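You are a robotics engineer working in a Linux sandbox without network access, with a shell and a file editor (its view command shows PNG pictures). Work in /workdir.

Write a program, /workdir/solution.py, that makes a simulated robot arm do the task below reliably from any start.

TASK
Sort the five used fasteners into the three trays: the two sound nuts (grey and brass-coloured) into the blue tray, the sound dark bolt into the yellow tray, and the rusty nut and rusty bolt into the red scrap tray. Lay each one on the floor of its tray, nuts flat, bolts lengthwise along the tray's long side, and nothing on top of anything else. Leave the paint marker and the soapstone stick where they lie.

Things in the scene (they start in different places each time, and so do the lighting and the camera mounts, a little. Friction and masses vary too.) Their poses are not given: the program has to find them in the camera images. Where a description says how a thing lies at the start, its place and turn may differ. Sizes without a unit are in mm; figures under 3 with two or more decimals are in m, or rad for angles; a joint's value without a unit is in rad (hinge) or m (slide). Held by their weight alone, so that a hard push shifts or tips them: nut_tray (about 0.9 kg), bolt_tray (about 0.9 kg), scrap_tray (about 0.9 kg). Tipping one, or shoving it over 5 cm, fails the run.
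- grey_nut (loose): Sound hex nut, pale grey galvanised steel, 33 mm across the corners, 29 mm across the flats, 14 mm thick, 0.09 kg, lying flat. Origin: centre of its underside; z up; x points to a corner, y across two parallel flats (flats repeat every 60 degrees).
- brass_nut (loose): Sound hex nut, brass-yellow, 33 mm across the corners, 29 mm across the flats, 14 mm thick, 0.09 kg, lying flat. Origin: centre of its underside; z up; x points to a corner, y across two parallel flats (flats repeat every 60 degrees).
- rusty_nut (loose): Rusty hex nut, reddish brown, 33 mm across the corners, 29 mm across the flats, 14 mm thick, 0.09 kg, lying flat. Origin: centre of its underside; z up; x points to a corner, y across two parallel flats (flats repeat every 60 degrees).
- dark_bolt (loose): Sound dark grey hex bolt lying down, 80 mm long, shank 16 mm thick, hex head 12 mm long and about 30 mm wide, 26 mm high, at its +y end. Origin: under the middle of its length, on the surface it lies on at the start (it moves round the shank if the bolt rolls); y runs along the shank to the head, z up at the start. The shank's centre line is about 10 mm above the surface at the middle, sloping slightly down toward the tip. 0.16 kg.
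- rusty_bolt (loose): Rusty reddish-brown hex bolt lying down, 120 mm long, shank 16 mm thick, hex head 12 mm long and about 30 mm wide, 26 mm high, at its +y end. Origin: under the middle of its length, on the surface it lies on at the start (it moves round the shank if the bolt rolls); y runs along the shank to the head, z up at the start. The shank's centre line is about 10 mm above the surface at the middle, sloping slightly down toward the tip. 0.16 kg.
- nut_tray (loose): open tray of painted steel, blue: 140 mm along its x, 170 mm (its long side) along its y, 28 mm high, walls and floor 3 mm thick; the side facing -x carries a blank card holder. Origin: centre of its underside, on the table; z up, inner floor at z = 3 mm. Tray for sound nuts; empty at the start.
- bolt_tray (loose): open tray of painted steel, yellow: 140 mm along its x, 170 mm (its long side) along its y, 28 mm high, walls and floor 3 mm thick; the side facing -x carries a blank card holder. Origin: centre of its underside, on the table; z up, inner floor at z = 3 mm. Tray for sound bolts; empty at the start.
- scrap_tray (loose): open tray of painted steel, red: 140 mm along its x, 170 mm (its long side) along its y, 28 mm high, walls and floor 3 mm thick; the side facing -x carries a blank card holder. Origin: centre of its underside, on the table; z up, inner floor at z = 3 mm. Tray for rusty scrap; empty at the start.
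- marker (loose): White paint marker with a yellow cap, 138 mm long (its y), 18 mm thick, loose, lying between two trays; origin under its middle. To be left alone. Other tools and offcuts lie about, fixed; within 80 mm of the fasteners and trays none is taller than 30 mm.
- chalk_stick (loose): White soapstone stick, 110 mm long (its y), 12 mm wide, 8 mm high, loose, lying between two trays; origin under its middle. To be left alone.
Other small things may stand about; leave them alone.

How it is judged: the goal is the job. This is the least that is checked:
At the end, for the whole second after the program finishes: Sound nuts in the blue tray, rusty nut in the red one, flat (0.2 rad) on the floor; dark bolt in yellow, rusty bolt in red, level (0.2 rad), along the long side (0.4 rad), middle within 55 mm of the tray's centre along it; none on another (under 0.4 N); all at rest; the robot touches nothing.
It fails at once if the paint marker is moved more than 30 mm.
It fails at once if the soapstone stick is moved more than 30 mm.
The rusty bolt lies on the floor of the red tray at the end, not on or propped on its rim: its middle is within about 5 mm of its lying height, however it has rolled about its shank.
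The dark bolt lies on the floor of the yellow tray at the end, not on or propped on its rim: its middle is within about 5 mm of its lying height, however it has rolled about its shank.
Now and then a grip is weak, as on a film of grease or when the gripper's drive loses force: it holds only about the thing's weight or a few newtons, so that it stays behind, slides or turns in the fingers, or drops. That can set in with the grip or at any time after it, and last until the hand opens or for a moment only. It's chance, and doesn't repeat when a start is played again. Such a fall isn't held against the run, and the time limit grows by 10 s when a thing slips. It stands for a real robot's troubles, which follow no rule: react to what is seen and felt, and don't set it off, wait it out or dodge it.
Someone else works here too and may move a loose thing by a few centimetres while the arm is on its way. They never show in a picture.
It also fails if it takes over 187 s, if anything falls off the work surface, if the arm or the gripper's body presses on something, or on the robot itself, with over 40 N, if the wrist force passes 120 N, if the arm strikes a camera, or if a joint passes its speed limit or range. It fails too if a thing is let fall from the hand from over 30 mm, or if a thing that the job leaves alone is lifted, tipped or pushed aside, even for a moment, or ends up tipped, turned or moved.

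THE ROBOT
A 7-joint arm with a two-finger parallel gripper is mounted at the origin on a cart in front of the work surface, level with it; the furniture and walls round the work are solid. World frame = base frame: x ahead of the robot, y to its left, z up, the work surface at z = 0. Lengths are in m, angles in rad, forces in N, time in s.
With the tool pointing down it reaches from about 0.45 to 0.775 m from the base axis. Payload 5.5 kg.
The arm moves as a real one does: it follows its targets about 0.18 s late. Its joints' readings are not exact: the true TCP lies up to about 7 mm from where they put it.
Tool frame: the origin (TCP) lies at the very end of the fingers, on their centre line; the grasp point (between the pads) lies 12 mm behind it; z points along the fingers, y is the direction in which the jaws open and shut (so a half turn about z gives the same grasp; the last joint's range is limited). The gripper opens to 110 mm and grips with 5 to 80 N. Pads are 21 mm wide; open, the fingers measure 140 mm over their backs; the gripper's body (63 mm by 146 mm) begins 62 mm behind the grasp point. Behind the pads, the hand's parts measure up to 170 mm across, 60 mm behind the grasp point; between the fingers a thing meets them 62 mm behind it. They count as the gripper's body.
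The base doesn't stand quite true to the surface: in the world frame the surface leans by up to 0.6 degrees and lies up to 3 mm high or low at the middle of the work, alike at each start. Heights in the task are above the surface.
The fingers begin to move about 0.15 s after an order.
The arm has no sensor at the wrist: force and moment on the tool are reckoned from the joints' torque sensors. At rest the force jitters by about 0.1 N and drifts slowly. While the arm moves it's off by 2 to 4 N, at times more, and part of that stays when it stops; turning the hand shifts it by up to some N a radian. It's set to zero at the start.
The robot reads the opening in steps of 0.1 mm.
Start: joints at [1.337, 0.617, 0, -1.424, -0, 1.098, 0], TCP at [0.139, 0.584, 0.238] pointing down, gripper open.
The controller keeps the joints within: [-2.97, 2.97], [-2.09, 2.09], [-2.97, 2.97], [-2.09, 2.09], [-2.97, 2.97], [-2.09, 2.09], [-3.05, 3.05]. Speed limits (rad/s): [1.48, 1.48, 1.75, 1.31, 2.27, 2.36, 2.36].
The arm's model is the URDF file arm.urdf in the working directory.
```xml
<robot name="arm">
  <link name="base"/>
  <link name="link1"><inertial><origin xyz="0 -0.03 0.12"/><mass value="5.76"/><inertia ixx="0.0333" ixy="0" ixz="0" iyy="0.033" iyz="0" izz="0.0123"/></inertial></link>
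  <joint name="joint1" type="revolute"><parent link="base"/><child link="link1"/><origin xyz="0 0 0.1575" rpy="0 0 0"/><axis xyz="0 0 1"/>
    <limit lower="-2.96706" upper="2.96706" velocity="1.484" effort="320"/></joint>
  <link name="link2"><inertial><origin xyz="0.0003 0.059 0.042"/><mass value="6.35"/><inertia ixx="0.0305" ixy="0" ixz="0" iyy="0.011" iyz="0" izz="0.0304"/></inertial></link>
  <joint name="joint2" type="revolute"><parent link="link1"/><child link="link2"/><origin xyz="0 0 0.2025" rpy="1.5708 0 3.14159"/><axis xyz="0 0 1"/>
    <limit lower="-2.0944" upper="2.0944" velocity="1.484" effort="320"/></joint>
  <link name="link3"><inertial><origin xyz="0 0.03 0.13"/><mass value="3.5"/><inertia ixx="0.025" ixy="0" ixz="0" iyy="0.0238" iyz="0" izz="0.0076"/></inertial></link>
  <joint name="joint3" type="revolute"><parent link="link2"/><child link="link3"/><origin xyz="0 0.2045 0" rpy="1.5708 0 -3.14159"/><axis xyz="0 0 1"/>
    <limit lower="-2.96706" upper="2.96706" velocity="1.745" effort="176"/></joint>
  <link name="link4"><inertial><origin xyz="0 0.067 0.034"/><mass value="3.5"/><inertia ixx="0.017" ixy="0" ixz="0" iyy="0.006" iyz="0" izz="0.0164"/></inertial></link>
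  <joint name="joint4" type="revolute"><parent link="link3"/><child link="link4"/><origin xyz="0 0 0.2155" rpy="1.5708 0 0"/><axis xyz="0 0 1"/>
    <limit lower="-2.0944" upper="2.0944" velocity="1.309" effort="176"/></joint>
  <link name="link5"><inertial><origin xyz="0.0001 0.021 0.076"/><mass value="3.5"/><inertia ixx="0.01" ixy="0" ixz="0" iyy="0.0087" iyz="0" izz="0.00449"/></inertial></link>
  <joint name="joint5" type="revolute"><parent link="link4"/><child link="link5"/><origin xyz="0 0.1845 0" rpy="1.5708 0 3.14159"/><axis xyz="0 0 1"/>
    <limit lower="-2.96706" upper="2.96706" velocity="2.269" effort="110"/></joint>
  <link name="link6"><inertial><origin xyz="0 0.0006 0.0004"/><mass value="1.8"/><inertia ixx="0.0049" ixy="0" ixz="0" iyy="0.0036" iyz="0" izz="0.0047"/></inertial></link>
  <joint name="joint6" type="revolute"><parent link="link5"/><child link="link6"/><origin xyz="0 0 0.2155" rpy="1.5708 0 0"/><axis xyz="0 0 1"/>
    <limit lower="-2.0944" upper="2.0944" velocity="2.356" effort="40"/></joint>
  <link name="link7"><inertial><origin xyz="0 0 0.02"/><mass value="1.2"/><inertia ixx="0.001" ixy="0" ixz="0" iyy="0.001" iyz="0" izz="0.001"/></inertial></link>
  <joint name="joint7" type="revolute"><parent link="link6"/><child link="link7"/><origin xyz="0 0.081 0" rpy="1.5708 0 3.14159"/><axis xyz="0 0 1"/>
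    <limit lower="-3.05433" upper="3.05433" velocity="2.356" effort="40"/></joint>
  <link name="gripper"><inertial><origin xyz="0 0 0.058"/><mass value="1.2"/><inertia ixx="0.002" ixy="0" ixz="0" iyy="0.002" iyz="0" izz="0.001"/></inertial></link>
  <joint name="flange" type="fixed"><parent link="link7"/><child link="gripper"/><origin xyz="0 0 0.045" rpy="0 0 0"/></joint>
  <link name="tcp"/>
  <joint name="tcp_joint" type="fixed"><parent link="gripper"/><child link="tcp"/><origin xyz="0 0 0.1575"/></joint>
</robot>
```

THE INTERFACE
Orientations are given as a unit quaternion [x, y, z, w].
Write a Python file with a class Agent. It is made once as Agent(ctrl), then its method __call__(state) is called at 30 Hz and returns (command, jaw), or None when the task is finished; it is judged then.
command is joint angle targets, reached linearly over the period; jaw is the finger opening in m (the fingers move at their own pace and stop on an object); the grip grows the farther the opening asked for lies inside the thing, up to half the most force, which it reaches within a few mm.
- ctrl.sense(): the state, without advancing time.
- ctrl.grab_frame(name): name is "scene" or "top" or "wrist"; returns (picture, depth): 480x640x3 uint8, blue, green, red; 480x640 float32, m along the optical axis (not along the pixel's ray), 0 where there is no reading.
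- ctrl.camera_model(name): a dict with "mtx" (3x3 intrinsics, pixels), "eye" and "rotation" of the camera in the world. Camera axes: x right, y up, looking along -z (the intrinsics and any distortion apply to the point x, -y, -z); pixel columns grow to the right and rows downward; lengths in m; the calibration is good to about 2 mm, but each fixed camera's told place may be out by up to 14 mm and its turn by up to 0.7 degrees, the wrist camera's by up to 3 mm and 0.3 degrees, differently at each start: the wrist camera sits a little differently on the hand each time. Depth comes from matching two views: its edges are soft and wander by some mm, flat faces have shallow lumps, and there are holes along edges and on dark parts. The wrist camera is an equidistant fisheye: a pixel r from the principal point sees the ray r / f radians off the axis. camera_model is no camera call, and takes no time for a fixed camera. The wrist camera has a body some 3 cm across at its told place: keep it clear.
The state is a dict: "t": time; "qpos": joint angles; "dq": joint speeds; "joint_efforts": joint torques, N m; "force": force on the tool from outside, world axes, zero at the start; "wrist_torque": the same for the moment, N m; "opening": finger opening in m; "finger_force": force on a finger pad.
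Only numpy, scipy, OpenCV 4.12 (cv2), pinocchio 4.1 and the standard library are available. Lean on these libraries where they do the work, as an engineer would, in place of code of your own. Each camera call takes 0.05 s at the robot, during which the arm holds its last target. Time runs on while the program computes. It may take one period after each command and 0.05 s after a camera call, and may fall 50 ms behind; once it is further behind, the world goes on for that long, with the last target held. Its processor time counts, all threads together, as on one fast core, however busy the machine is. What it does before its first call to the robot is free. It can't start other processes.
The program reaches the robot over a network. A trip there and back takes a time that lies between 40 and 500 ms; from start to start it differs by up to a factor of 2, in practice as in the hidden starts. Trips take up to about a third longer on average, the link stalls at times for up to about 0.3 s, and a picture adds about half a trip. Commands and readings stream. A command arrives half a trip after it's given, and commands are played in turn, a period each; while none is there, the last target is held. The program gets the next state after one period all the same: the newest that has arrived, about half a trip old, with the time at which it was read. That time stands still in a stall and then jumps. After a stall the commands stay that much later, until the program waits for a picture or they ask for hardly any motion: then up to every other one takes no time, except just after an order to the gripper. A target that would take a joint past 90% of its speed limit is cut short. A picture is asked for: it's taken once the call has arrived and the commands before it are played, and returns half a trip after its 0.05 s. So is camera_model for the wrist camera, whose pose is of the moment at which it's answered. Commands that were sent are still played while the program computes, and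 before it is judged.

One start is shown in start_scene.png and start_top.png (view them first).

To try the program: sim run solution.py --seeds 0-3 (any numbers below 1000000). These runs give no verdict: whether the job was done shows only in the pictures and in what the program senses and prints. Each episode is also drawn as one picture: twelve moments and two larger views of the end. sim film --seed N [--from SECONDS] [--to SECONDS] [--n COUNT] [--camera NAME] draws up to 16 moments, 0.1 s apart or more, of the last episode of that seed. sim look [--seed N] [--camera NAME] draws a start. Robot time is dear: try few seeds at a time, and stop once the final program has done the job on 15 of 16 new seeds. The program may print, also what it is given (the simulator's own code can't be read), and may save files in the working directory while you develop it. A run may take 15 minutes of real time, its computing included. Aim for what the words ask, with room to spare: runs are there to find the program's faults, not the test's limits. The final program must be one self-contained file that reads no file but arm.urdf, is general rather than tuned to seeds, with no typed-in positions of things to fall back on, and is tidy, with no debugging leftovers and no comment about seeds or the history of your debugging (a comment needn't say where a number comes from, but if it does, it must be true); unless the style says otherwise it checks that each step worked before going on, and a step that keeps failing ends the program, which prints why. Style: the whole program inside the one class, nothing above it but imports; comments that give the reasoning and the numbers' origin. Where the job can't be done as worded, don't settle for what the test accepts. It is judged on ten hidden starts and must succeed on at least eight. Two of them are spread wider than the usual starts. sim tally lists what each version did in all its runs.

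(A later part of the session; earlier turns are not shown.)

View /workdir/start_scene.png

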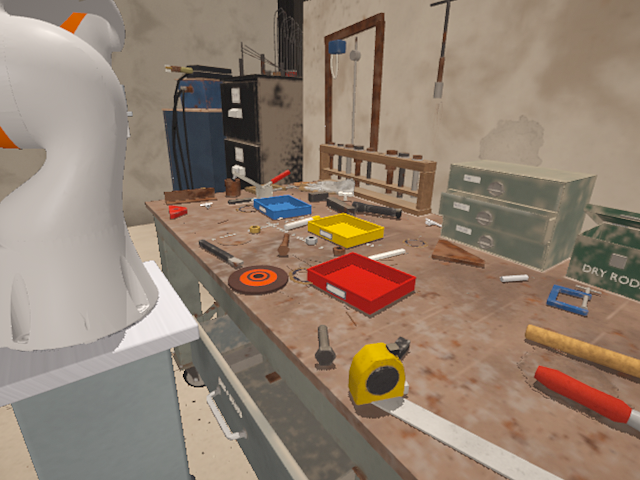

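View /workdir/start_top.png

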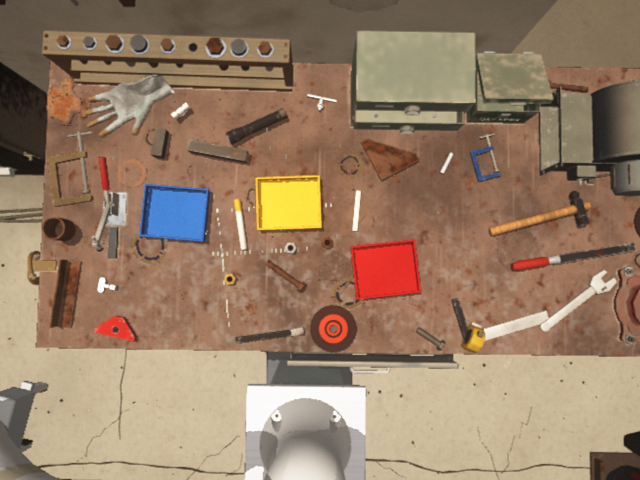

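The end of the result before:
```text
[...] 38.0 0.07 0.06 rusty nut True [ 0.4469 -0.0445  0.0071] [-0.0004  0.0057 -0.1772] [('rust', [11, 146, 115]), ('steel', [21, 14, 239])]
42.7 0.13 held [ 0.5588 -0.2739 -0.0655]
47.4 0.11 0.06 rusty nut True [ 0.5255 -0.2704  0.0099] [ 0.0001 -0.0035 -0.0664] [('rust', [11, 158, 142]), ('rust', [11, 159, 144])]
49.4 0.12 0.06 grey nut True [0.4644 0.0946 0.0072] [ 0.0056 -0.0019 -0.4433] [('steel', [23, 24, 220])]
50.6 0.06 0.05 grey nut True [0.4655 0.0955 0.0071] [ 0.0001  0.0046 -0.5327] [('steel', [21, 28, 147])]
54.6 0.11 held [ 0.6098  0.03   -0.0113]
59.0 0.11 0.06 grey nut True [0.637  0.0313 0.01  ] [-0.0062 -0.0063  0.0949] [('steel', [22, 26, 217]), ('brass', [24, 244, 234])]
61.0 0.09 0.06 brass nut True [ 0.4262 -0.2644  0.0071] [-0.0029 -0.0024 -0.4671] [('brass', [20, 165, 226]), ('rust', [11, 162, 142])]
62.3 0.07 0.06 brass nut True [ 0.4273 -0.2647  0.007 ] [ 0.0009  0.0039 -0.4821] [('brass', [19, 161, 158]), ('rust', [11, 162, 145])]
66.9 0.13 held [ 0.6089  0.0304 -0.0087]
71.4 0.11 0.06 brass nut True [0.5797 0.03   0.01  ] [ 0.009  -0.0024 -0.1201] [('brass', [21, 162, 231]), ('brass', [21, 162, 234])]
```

```bash
cd /workdir; PYTHONPATH=dev python3 - <<'E'
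from ed import Ed
rep=Ed()
rep("view.grey_below = 92    # measured saturation from here: steel up to 65, the rest from 114 (on the bench)",
    "view.grey_below = 102   # saturation measured on the bench: steel to 88, the rest from 114")
rep("# measured saturation from here: steel up to 95, the rest from 140","# saturation measured on the bench: steel to 94, the rest from 143")
s=rep.s
a=s.index("    def lay(self");b=s.index("    def let_go(")
rep(s[a:b],'''    def lay(self, part, view, yaw):
        """Lowers the held fastener to just above the tray's floor."""
        tray = self.trays[part.tray]
        yaw += self.wrap(4 * (tray[2] - yaw)) / 4   # square to the tray as it now stands
        slot = self.plan_slot(part, view, yaw)
        floor = self.ground(view, slot) + self.TRAY_FLOOR
        stages = self.plan_lay(part, slot, yaw, floor)
        part.spots = [(slot, yaw if part.length else None)]
        yield from self.move(self.at_height(stages[0], self.hand[2]), speed=0.3)
        # Had the fastener just dropped, the fingertips would come down on it before the news
        # arrived. So they halt above its lying height (14 mm, or 20 mm at a bolt's balance point)
        # and go on only once the readings have caught up.
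        halt = max(floor + (0.021 if part.length else 0.0155), stages[0][2] + 0.003)
        landed = yield from self.move(self.at_height(stages[0], halt), speed=0.15, guarded=True)
        if landed:
            self.jaw = self.width(part) - self.EASED
            yield from self.settle()
        for stage in stages:
            landed = landed and (yield from self.move(stage, speed=0.05, guarded=True))
        yield from self.hold(0.1)
        if not landed and self.lost_at is None:
            self.note(part, "touched down early")

''')
rep('''    def finger_room(''','''    def plan_lay(self, part, slot, yaw, floor):
        """Hand poses that lay the fastener level at the slot, however it has turned in the fingers."""
        # Pitching the hand makes up for 0.7 rad: so far the hand's body stays above the rim, and
        # a nut held on edge is past its tipping point.
        axes = part.in_hand.rotation
        x, _, z = axes[:, 0] if part.length else np.cross([0.0, 1.0, 0.0], axes[:, 2])
        slope = self.wrap(2 * np.arctan2(z, x)) / 2
        pose = np.r_[slot, 0.0, yaw, np.clip(slope, -0.7, 0.7) if abs(slope) > 0.15 else 0.0]
        tool = self.tool(pose)
        # A bolt that hangs steeper is stood on its low end and swung down about it.
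        rest = slope - pose[4]
        swings = np.linspace(0.0, rest, 4) if part.length and abs(rest) > 0.15 else [0.0]
        poses = [tool * self.swung(part.in_hand, swing) for swing in swings]
        low_end = np.array([-np.sign(poses[0].rotation[2, 0]) * (part.length or 0.0) / 2, 0.0, 0.0])
        low_end_at = slot + (poses[-1].rotation @ low_end)[:2]
        lowest_tips = self.TIP_GAP + self.tip_dip(pose, self.width(part))
        return [np.r_[slot + low_end_at - self.apply(held, low_end)[:2],
                      floor + max(self.LAY_GAP - self.apply(held, part.outline)[:, 2].min(), lowest_tips),
                      pose[3:]] for held in poses]

    def finger_room(''')
rep('''        pivot = pin.SE3(np.eye(3), np.array([0.0, 0.0, -0.006]))   # where the pads press
        starts = (pivot * pin.SE3(pin.rpy.rpyToMatrix(0.0, swing, 0.0), np.array([0.0, 0.0, sag]))
                  * pivot.inverse() * part.in_hand
                  for swing, sag in product((0, 0.4, -0.4, 0.8, -0.8, 1.3, -1.3), (0.0, 0.006)))
''','''        swings = (0.0, 0.35, -0.35, 0.7, -0.7, 1.05, -1.05, 1.4, -1.4)
        starts = (self.lifted(self.swung(part.in_hand, swing), sag)
                  for swing, sag in product(swings, (0.0, 0.006)))
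''')
rep('''    @staticmethod
    def thin(''','''    def swung(self, in_hand, angle):
        """A pose in the hand, turned about the line 7 mm behind the TCP on which the pads press."""
        turn = pin.SE3(pin.rpy.rpyToMatrix(0.0, angle, 0.0), np.zeros(3))
        return self.lifted(turn * self.lifted(in_hand, 0.007), -0.007)

    @staticmethod
    def thin(''')
rep('''                self.note(part, "not made out in the hand")
''','''                self.note(part, "not made out in the hand, so laid down with an eased grip")
                self.jaw = self.width(part) - self.EASED
''')
E
cat > dev/mishap.py <<'E'
import json,numpy as np
base={};exec(open('dev/rec.py').read(),base)
class Agent(base['Agent']):
    """first delivery of each part goes wrong on purpose"""
    def __init__(s,c):
        super().__init__(c); s.cfg=json.load(open('dev/mishap.json')); s.up=0
    def deliver(s,p):
        m=s.cfg.pop(p.name,None)
        if m is None: yield from super().deliver(p); return
        s.say(f'MISHAP {p.name} {m}')
        if m[0]=='hang':
            s.jaw=s.width(p)-m[1]; yield from s.hold(1.5); s.jaw=s.width(p)-s.SQUEEZE; yield from s.hold(.6)
            yield from super().deliver(p); return
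        _,tray,x,y,turn,up,pitch=m
        t=s.trays[tray]; yaw=min((t[2]+turn,t[2]+turn+np.pi),key=lambda o:s.turn_cost(t[:2],o))
        yield from s.travel(s.viewpoint(t[:2],yaw,s.carry_height(p)))
        v=yield from s.look(); t=s.trays[tray]; xy=t[:2]+s.turned([x,y],t[2])
        yield from s.move(np.r_[xy,s.hand[2],yaw,pitch]); yield from s.move(np.r_[xy,s.ground(v,xy)+up,yaw,pitch],speed=.1)
        yield from s.hold(.3); p.pose=None; p.spots=[(xy,None)]
        yield from s.let_go(p)
    def plan_grasp(s,p,v):
        m=s.cfg.get(p.name); 
        s.BOLT_BALANCE=m[2] if m and m[0]=='hang' else 0.008
        r=super().plan_grasp(p,v); return r
E
echo 400 > dev/tmax
cat > dev/mishap.json <<'E'
{"rusty bolt":["hang",0.00015,-0.012],"dark bolt":["put","yellow",0.0,0.07,1.57,0.036,0],"rusty nut":["put","blue",0.0,0.078,1.57,0.036,0],"grey nut":["put","red",-0.0645,0.04,0,0.04,0],"brass nut":["put","yellow",0.05,-0.066,0.5,0.036,0]}
E
sim run dev/mishap.py --seeds 7 | cut -c1-170
```

```text
seed 7: stopped at 95.46 s: the force at the wrist passed 120 N (95.46 s, 5.86 s of it while the program computed)
  peaks (forces smoothed over 0.04 s; joint_speed as a share of its limit): {'wrist_N': 122.44, 'joint_speed': 0.74}
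  printed:
       5.3 s    tray [ 0.5253  0.2876 -0.1288] -> [ 0.5231  0.2811 -0.1393]
       5.3 s    find rusty bolt True d=0.007 [0.288  0.3203 0.011 ] [-0.032  -0.0477 -1.2088]
       6.8 s    find rusty bolt False d=0.000 
       6.8 s  rusty bolt: gone from under the hand
      10.7 s    tray [ 0.5657 -0.0132  0.1337] -> [ 0.5582 -0.0188  0.1087]
      10.7 s    tray [ 0.6018 -0.2778 -0.0654] -> [ 0.5899 -0.2782 -0.0828]
      10.7 s    find dark bolt True d=0.008 [ 0.4007 -0.1604  0.0107] [-0.003  -0.0711  0.2553]
      12.2 s    tray [ 0.5582 -0.0188  0.1087] -> [ 0.5591 -0.0179  0.1173]
      12.2 s    find dark bolt True d=0.000 [ 0.4004 -0.1605  0.0107] [ 0.0135 -0.0719  0.2583]
      14.8 s  MISHAP dark bolt ['put', 'yellow', 0.0, 0.07, 1.57, 0.036, 0]
      20.9 s    find dark bolt True d=0.017 [0.5516 0.0341 0.0249] [-0.1729 -0.3855  1.6853]
      22.4 s    find dark bolt True d=0.000 [0.5517 0.0345 0.0248] [-0.1743 -0.3838  1.69  ]
      26.4 s    hand True n=6595 [ 0.0074  0.     -0.005 ]->[ 0.0076 -0.0001 -0.0052] [ 0.0011  0.0064 -0.0016] F=40.0 w=0.0152
      31.7 s    find dark bolt True d=0.002 [ 0.5593 -0.0174  0.0137] [-0.0022 -0.0735  1.6819]
      31.7 s  dark bolt lies in the yellow tray
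      33.3 s    find rusty nut True d=0.006 [0.4135 0.1524 0.0072] [-0.0037 -0.0027 -0.3258]
      34.7 s    find rusty nut True d=0.001 [0.4127 0.1522 0.0072] [ 0.0005 -0.0059 -0.1908]
      37.1 s  MISHAP rusty nut ['put', 'blue', 0.0, 0.078, 1.57, 0.036, 0]
      38.6 s    tray [ 0.5224  0.2823 -0.1471] -> [ 0.5235  0.2815 -0.1384]
      42.5 s    find rusty nut True d=0.042 [0.5293 0.3167 0.0101] [ 0.0046 -0.0089  0.4052]
      48.5 s    hand True n=3604 [-0.      0.     -0.0041]->[-0.0014 -0.     -0.0042] [-0.0044  0.0219  0.0117] F=40.0 w=0.0282
      53.1 s    find rusty nut True d=0.002 [ 0.5578 -0.2771  0.0099] [-0.0026  0.0043 -0.062 ]
      53.1 s  rusty nut lies in the red tray
      54.8 s    find grey nut True d=0.009 [ 0.4327 -0.2128  0.0071] [ 0.0063  0.007  -0.5141]
      56.1 s    find grey nut True d=0.002 [ 0.4342 -0.2119  0.0071] [ 0.0031  0.003  -0.4374]
      58.5 s  MISHAP grey nut ['put', 'red', -0.0645, 0.04, 0, 0.04, 0]
      60.1 s    tray [ 0.5911 -0.2815 -0.0831] -> [ 0.5914 -0.281  -0.074 ]
      63.8 s    find grey nut True d=0.036 [ 0.566  -0.2381  0.0099] [-0.0086 -0.0037 -0.28  ]
      65.5 s    find grey nut True d=0.003 [ 0.5677 -0.2401  0.01  ] [ 0.0006 -0.0003 -0.2724]
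      71.0 s    hand True n=3868 [-0.     0.    -0.004]->[-0.0001 -0.     -0.0032] [ 0.0022  0.0138 -0.013 ] F=12.9 w=0.0284
      75.5 s    find grey nut True d=0.002 [0.5527 0.2765 0.0101] [-0.0013  0.0059 -0.1632]
      75.5 s  grey nut lies in the blue tray
      77.5 s    tray [ 0.5916 -0.2805 -0.0744] -> [ 0.591  -0.283  -0.0902]
      77.5 s    find brass nut True d=0.003 [0.4577 0.104  0.0072] [-0.0095  0.007  -0.1531]
      79.2 s    tray [ 0.5597 -0.0182  0.119 ] -> [ 0.5595 -0.017   0.1378]
      79.2 s    find brass nut True d=0.002 [0.4557 0.1029 0.0072] [-0.0012 -0.0009 -0.2483]
      81.7 s  MISHAP brass nut ['put', 'yellow', 0.05, -0.066, 0.5, 0.036, 0]
      83.3 s    tray [ 0.5595 -0.017   0.1378] -> [ 0.5593 -0.0185  0.1129]
      87.3 s    tray [ 0.5223  0.282  -0.1495] -> [ 0.5217  0.2805 -0.1151]
      87.3 s    find brass nut True d=0.007 [ 0.6168 -0.0716  0.01  ] [-0.0039  0.0009 -0.3928]
      89.1 s    find brass nut True d=0.002 [ 0.6171 -0.074   0.01  ] [ 0.0017 -0.0065 -0.3705]
      93.8 s    tray [ 0.5217  0.2805 -0.1151] -> [ 0.5236  0.2968 -0.3331]
      93.8 s    hand False n=9971 [ 0.     0.    -0.004]->[ 0.     0.    -0.004] [-0. -0. -0.] F=38.0 w=0.0324
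      93.8 s  brass nut: not made out in the hand, so laid down with an eased grip
seed 7 drawn, picture: /workdir/pics/film_25_7.png
1 run
```

```bash
cd /workdir; sim film --seed 7 --from 86 --to 95.4 --n 8 --camera wrist; echo 7.5 > dev/tmax; sim run dev/rec.py --seeds 7 | cut -c1-150; python3 dev/show.py 447094 m.png 1 2; ls -t pics | head -3; cp pics/$(ls -t pics | sed -n 2p) m2.png
```

View /workdir/m2.png

View /workdir/m.png

```text
picture: /workdir/pics/part_0_7.png
seed 7: ran (9.17 s, 2.3 s of it while the program computed)
  peaks (forces smoothed over 0.04 s; joint_speed as a share of its limit): {'wrist_N': 2.39, 'joint_speed': 0.64}
  printed:
       5.9 s    tray [ 0.5253  0.2876 -0.1288] -> [ 0.5231  0.2808 -0.1385]
       5.9 s    find rusty bolt True d=0.007 [0.288  0.3205 0.011 ] [-0.0006 -0.0458 -1.2066]
       7.3 s    find rusty bolt True d=0.000 [0.2879 0.3207 0.011 ] [-0.005  -0.0467 -1.2087]
    saved 447094
seed 7 drawn, picture: /workdir/pics/film_26_7.png
1 run
[(0, 1.3), (1, 5.9), (2, 7.3)]
film_26_7.png
part_0_7.png
film_25_7.png
```

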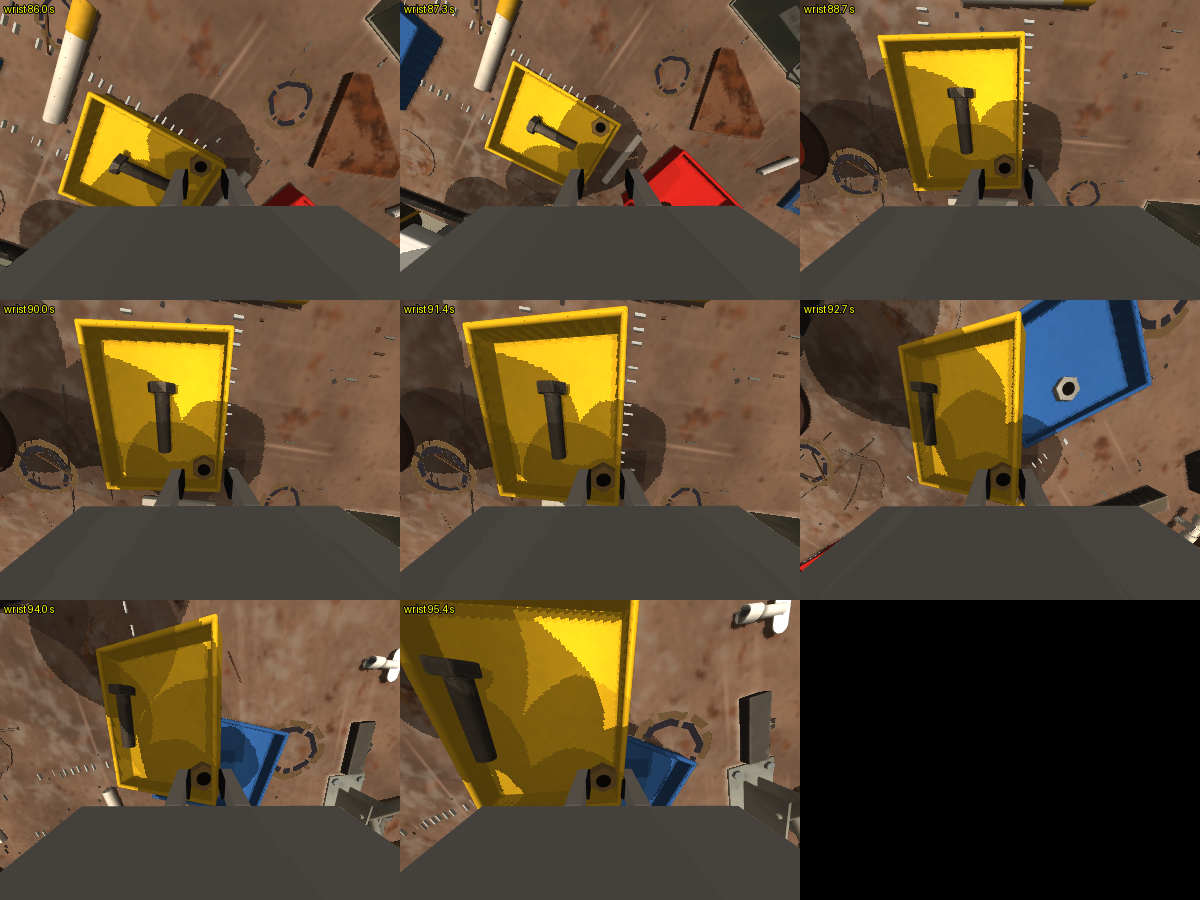

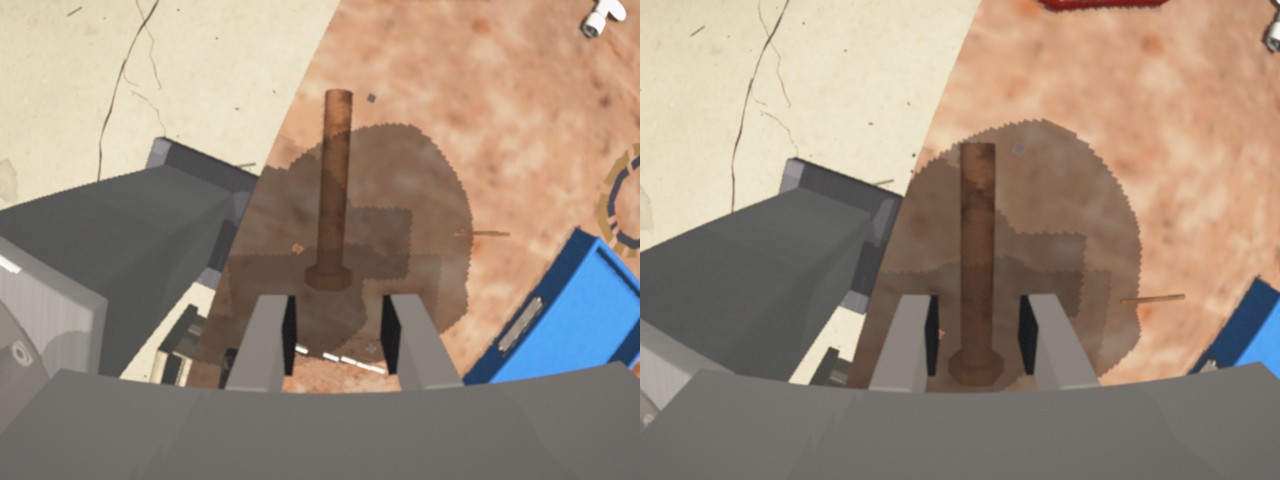

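```bash
cd /workdir; PYTHONPATH=dev python3 - <<'E'
from ed import Ed
rep=Ed()
s=rep.s
a=s.index("    def plan_grasp(self");b=s.index("    def plan_slot(")
rep(s[a:b],'''    def plan_grasp(self, part, view):
        """The roomiest grasp, or None: the hand's pose, the opening before it, the width to expect,
        and a height at which the fingers clear everything near."""
        centre, axes = part.pose.translation, part.pose.rotation
        others = self.obstacles(view, centre, 0.12)
        others = others[self.distance(part, self.apply(part.pose.inverse(), others)) > 0.003]
        floor = self.TRAY_FLOOR if self.in_a_tray(centre) else 0.0
        ground = self.ground(view, centre)
        best, best_score = None, -np.inf
        for point, yaw, width, flaw in self.holds(part):
            local = self.turned(others[:, :2] - point[:2], -yaw)
            under_body = others[self.box_distance(local, self.BODY_HALF) < 0.004, 2]
            tips = max(point[2] - 0.008, floor + self.TIP_GAP,
                       under_body.max(initial=0.0) + 0.003 - self.PALM)
            if tips > point[2] - 0.002:
                continue
            in_way = others[:, 2] > tips - 0.002
            turning = self.turn_cost(centre, yaw)
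            for gap in (0.009, 0.006, 0.004, 0.0025):
                pose, opening = np.r_[point[:2], 0.0, yaw, 0.0], width + 2 * gap
                room = self.finger_room(pose, opening, others[in_way])
                # Nothing else may lie between the jaws, a wall least of all; 3 points are noise.
                caught = np.sum(self.box_distance(local[in_way], [self.PAD_HALF, opening / 2]) < 0)
                # Room on either side of a finger counts most, then the hold, then little turning.
                score = min(room, gap) + 0.2 * min(room, 0.012) - flaw - 0.001 * min(turning, 4.0)
                if room > 0.001 and caught <= 3 and turning < 100 and score > best_score:
                    pose[2] = ground + tips + self.tip_dip(pose, opening)
                    near = others[np.linalg.norm(local, axis=1) < 0.06, 2]
                    top = np.r_[near, self.apply(part.pose, part.outline)[:, 2], self.RIM].max()
                    best = SimpleNamespace(pose=pose, opening=opening, width=width,
                                           above=ground + top + 0.012)
                    best_score = score
        return best

    def holds(self, part):
        """Ways to hold the fastener: point, yaw, width, and the room one would give up to avoid it."""
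        centre, axes = part.pose.translation, part.pose.rotation
        heading, corners = self.bearing(axes[:, 0]), self.NUT_FLATS / np.cos(np.pi / 6)
        if part.length:
            # Best at the balance point, where even a weak grip does not let it swing.
            for shift, turn in product((0.0, 0.006, -0.008, -0.016, -0.024, -0.032), (0.0, np.pi)):
                yield (centre + axes[:, 0] * (self.BOLT_BALANCE + shift), heading + turn,
                       self.SHANK, 0.2 * abs(shift))
        elif abs(axes[2, 2]) > np.cos(0.25):
            for turn in np.arange(6) * np.pi / 3:
                yield centre, heading + turn, self.NUT_FLATS, 0.0
                yield centre, heading + turn + np.pi / 6, corners, 0.007
        else:
            # A nut that leans or stands on edge is held on its tilt axis, to be levelled by pitch.
            for turn in (0.0, np.pi):
                yield centre, self.bearing(axes[:, 2]) + turn, corners, 0.0

''')
a=s.index("    def approach(self");b=s.index("    def grip(")
rep(s[a:b],'''    def approach(self, part, view):
        """Brings the open fingers down round the fastener; the grasp, or None if that failed."""
        for _ in range(4):
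            grasp = self.plan_grasp(part, view)
            if grasp is None:
                return self.note(part, "no room for the fingers")
            # The last look is taken just over the fastener, so that a move by someone else is seen.
            lined_up = (np.linalg.norm(grasp.pose[:2] - self.hand[:2]) < 0.008
                        and abs(self.wrap(grasp.pose[3] - self.hand[3])) < 0.2)
            self.jaw = grasp.opening
            yield from self.move(self.at_height(grasp.pose, grasp.above), brief=lined_up)
            if lined_up:
                if (yield from self.move(grasp.pose, speed=0.08, guarded=True)):
                    return grasp
                return self.note(part, "the fingers met something")
            view = yield from self.look()
            if not self.find(part, view, part.pose.translation[:2]):
                return self.note(part, "gone from under the hand")
        return self.note(part, "would not stay under the hand")

''')
rep("""            if not (yield from self.approach(part, view)):
                return False
            if (yield from self.grip(part)):
""","""            grasp = yield from self.approach(part, view)
            if grasp is None:
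                return False
            if (yield from self.grip(part, grasp)):
""")
rep("def grip(self, part):","def grip(self, part, grasp):")
rep("""        # Across its corners a nut is 4.5 mm wider; more than that is not the fastener alone.
        if not self.jaws_empty() and self.state["opening"] < self.width(part) + 0.006:
""","""        # The pads give 0.8 mm, so a 3 mm wall caught with the fastener would show as 2.2 mm more.
        if not self.jaws_empty() and self.state["opening"] < grasp.width + 0.0015:
""")
rep('self.note(part, "no firm grip")','self.note(part, "the jaws did not close on it alone")')
rep("""    BOLT_BALANCE =""","""    BODY_HALF = (0.032, 0.085)
    BOLT_BALANCE =""")
rep("self.PALM - 0.01], [0.032, 0.085])","self.PALM - 0.01], self.BODY_HALF)")
rep("        # The hand's body is 170 by 63 mm; its camera reaches 90 mm out, from 120 mm above the TCP.\n","        # The wrist camera sits 75 mm out from the tool's axis and 138 mm above the TCP.\n")
rep("""        if part.length:
            head = on_surface""","""        # A bolt must show its head, unless it was just seen here: the hand may hide the head now.
        known = part.pose is not None and np.allclose(part.pose.translation, pose.translation, atol=0.006)
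        if part.length and not known:
            head = on_surface""")
E
cat > dev/gr.py <<'E'
from replay import *
for k in sys.argv[1:]:
    a,c,F=load(k);last=None
    for f in F[3:]:
        if f[1]!='wrist': continue
        v=view(a,c,f);T=a.forward(a.q);spot=T.translation[:2]-T.rotation[:2,0]*(0.045 if T.translation[2]>.06 else 0)
        a.hand=np.r_[T.translation,a.bearing(-T.rotation[:,0]),0]
        if f[4]: last=a.held;last.pose=None;last.spots=[(spot,None)];continue
        p=last or min(a.parts,key=lambda p:np.linalg.norm((p.pose.translation[:2] if p.pose else p.spots[0][0])-spot));last=None
        if not a.find(p,v,spot): print('NOT FOUND',p.name);continue
        t=time.time();g=a.plan_grasp(p,v);t=time.time()-t
        o=a.obstacles(v,p.pose.translation,.12);d=a.distance(p,a.apply(p.pose.inverse(),o))
        print(k,f"{f[3]['t']:.1f} {t:.2f}",p.name,'stray',((d>.002)&(d<.008)).sum(),((d>.003)&(d<.008)).sum(),'maxh %.3f'%o[:,2].max(),g and (round(np.linalg.norm(g.pose[:2]-p.pose.translation[:2]),3),round(g.opening,4),round(g.pose[2]-p.ground,4),round(a.wrap(g.pose[3]-a.hand[3]),2)))
E
PYTHONPATH=dev python3 dev/gr.py 447783 455324 440990 432723 | sed 's/np.float64//g'
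```

```text
Traceback (most recent call last):
  File "/workdir/dev/gr.py", line 1, in <module>
    from replay import *
  File "/workdir/dev/replay.py", line 1, in <module>
    import sys,pickle,time,numpy as np,cv2,pinocchio as pin
ModuleNotFoundError: No module named 'cv2'
```

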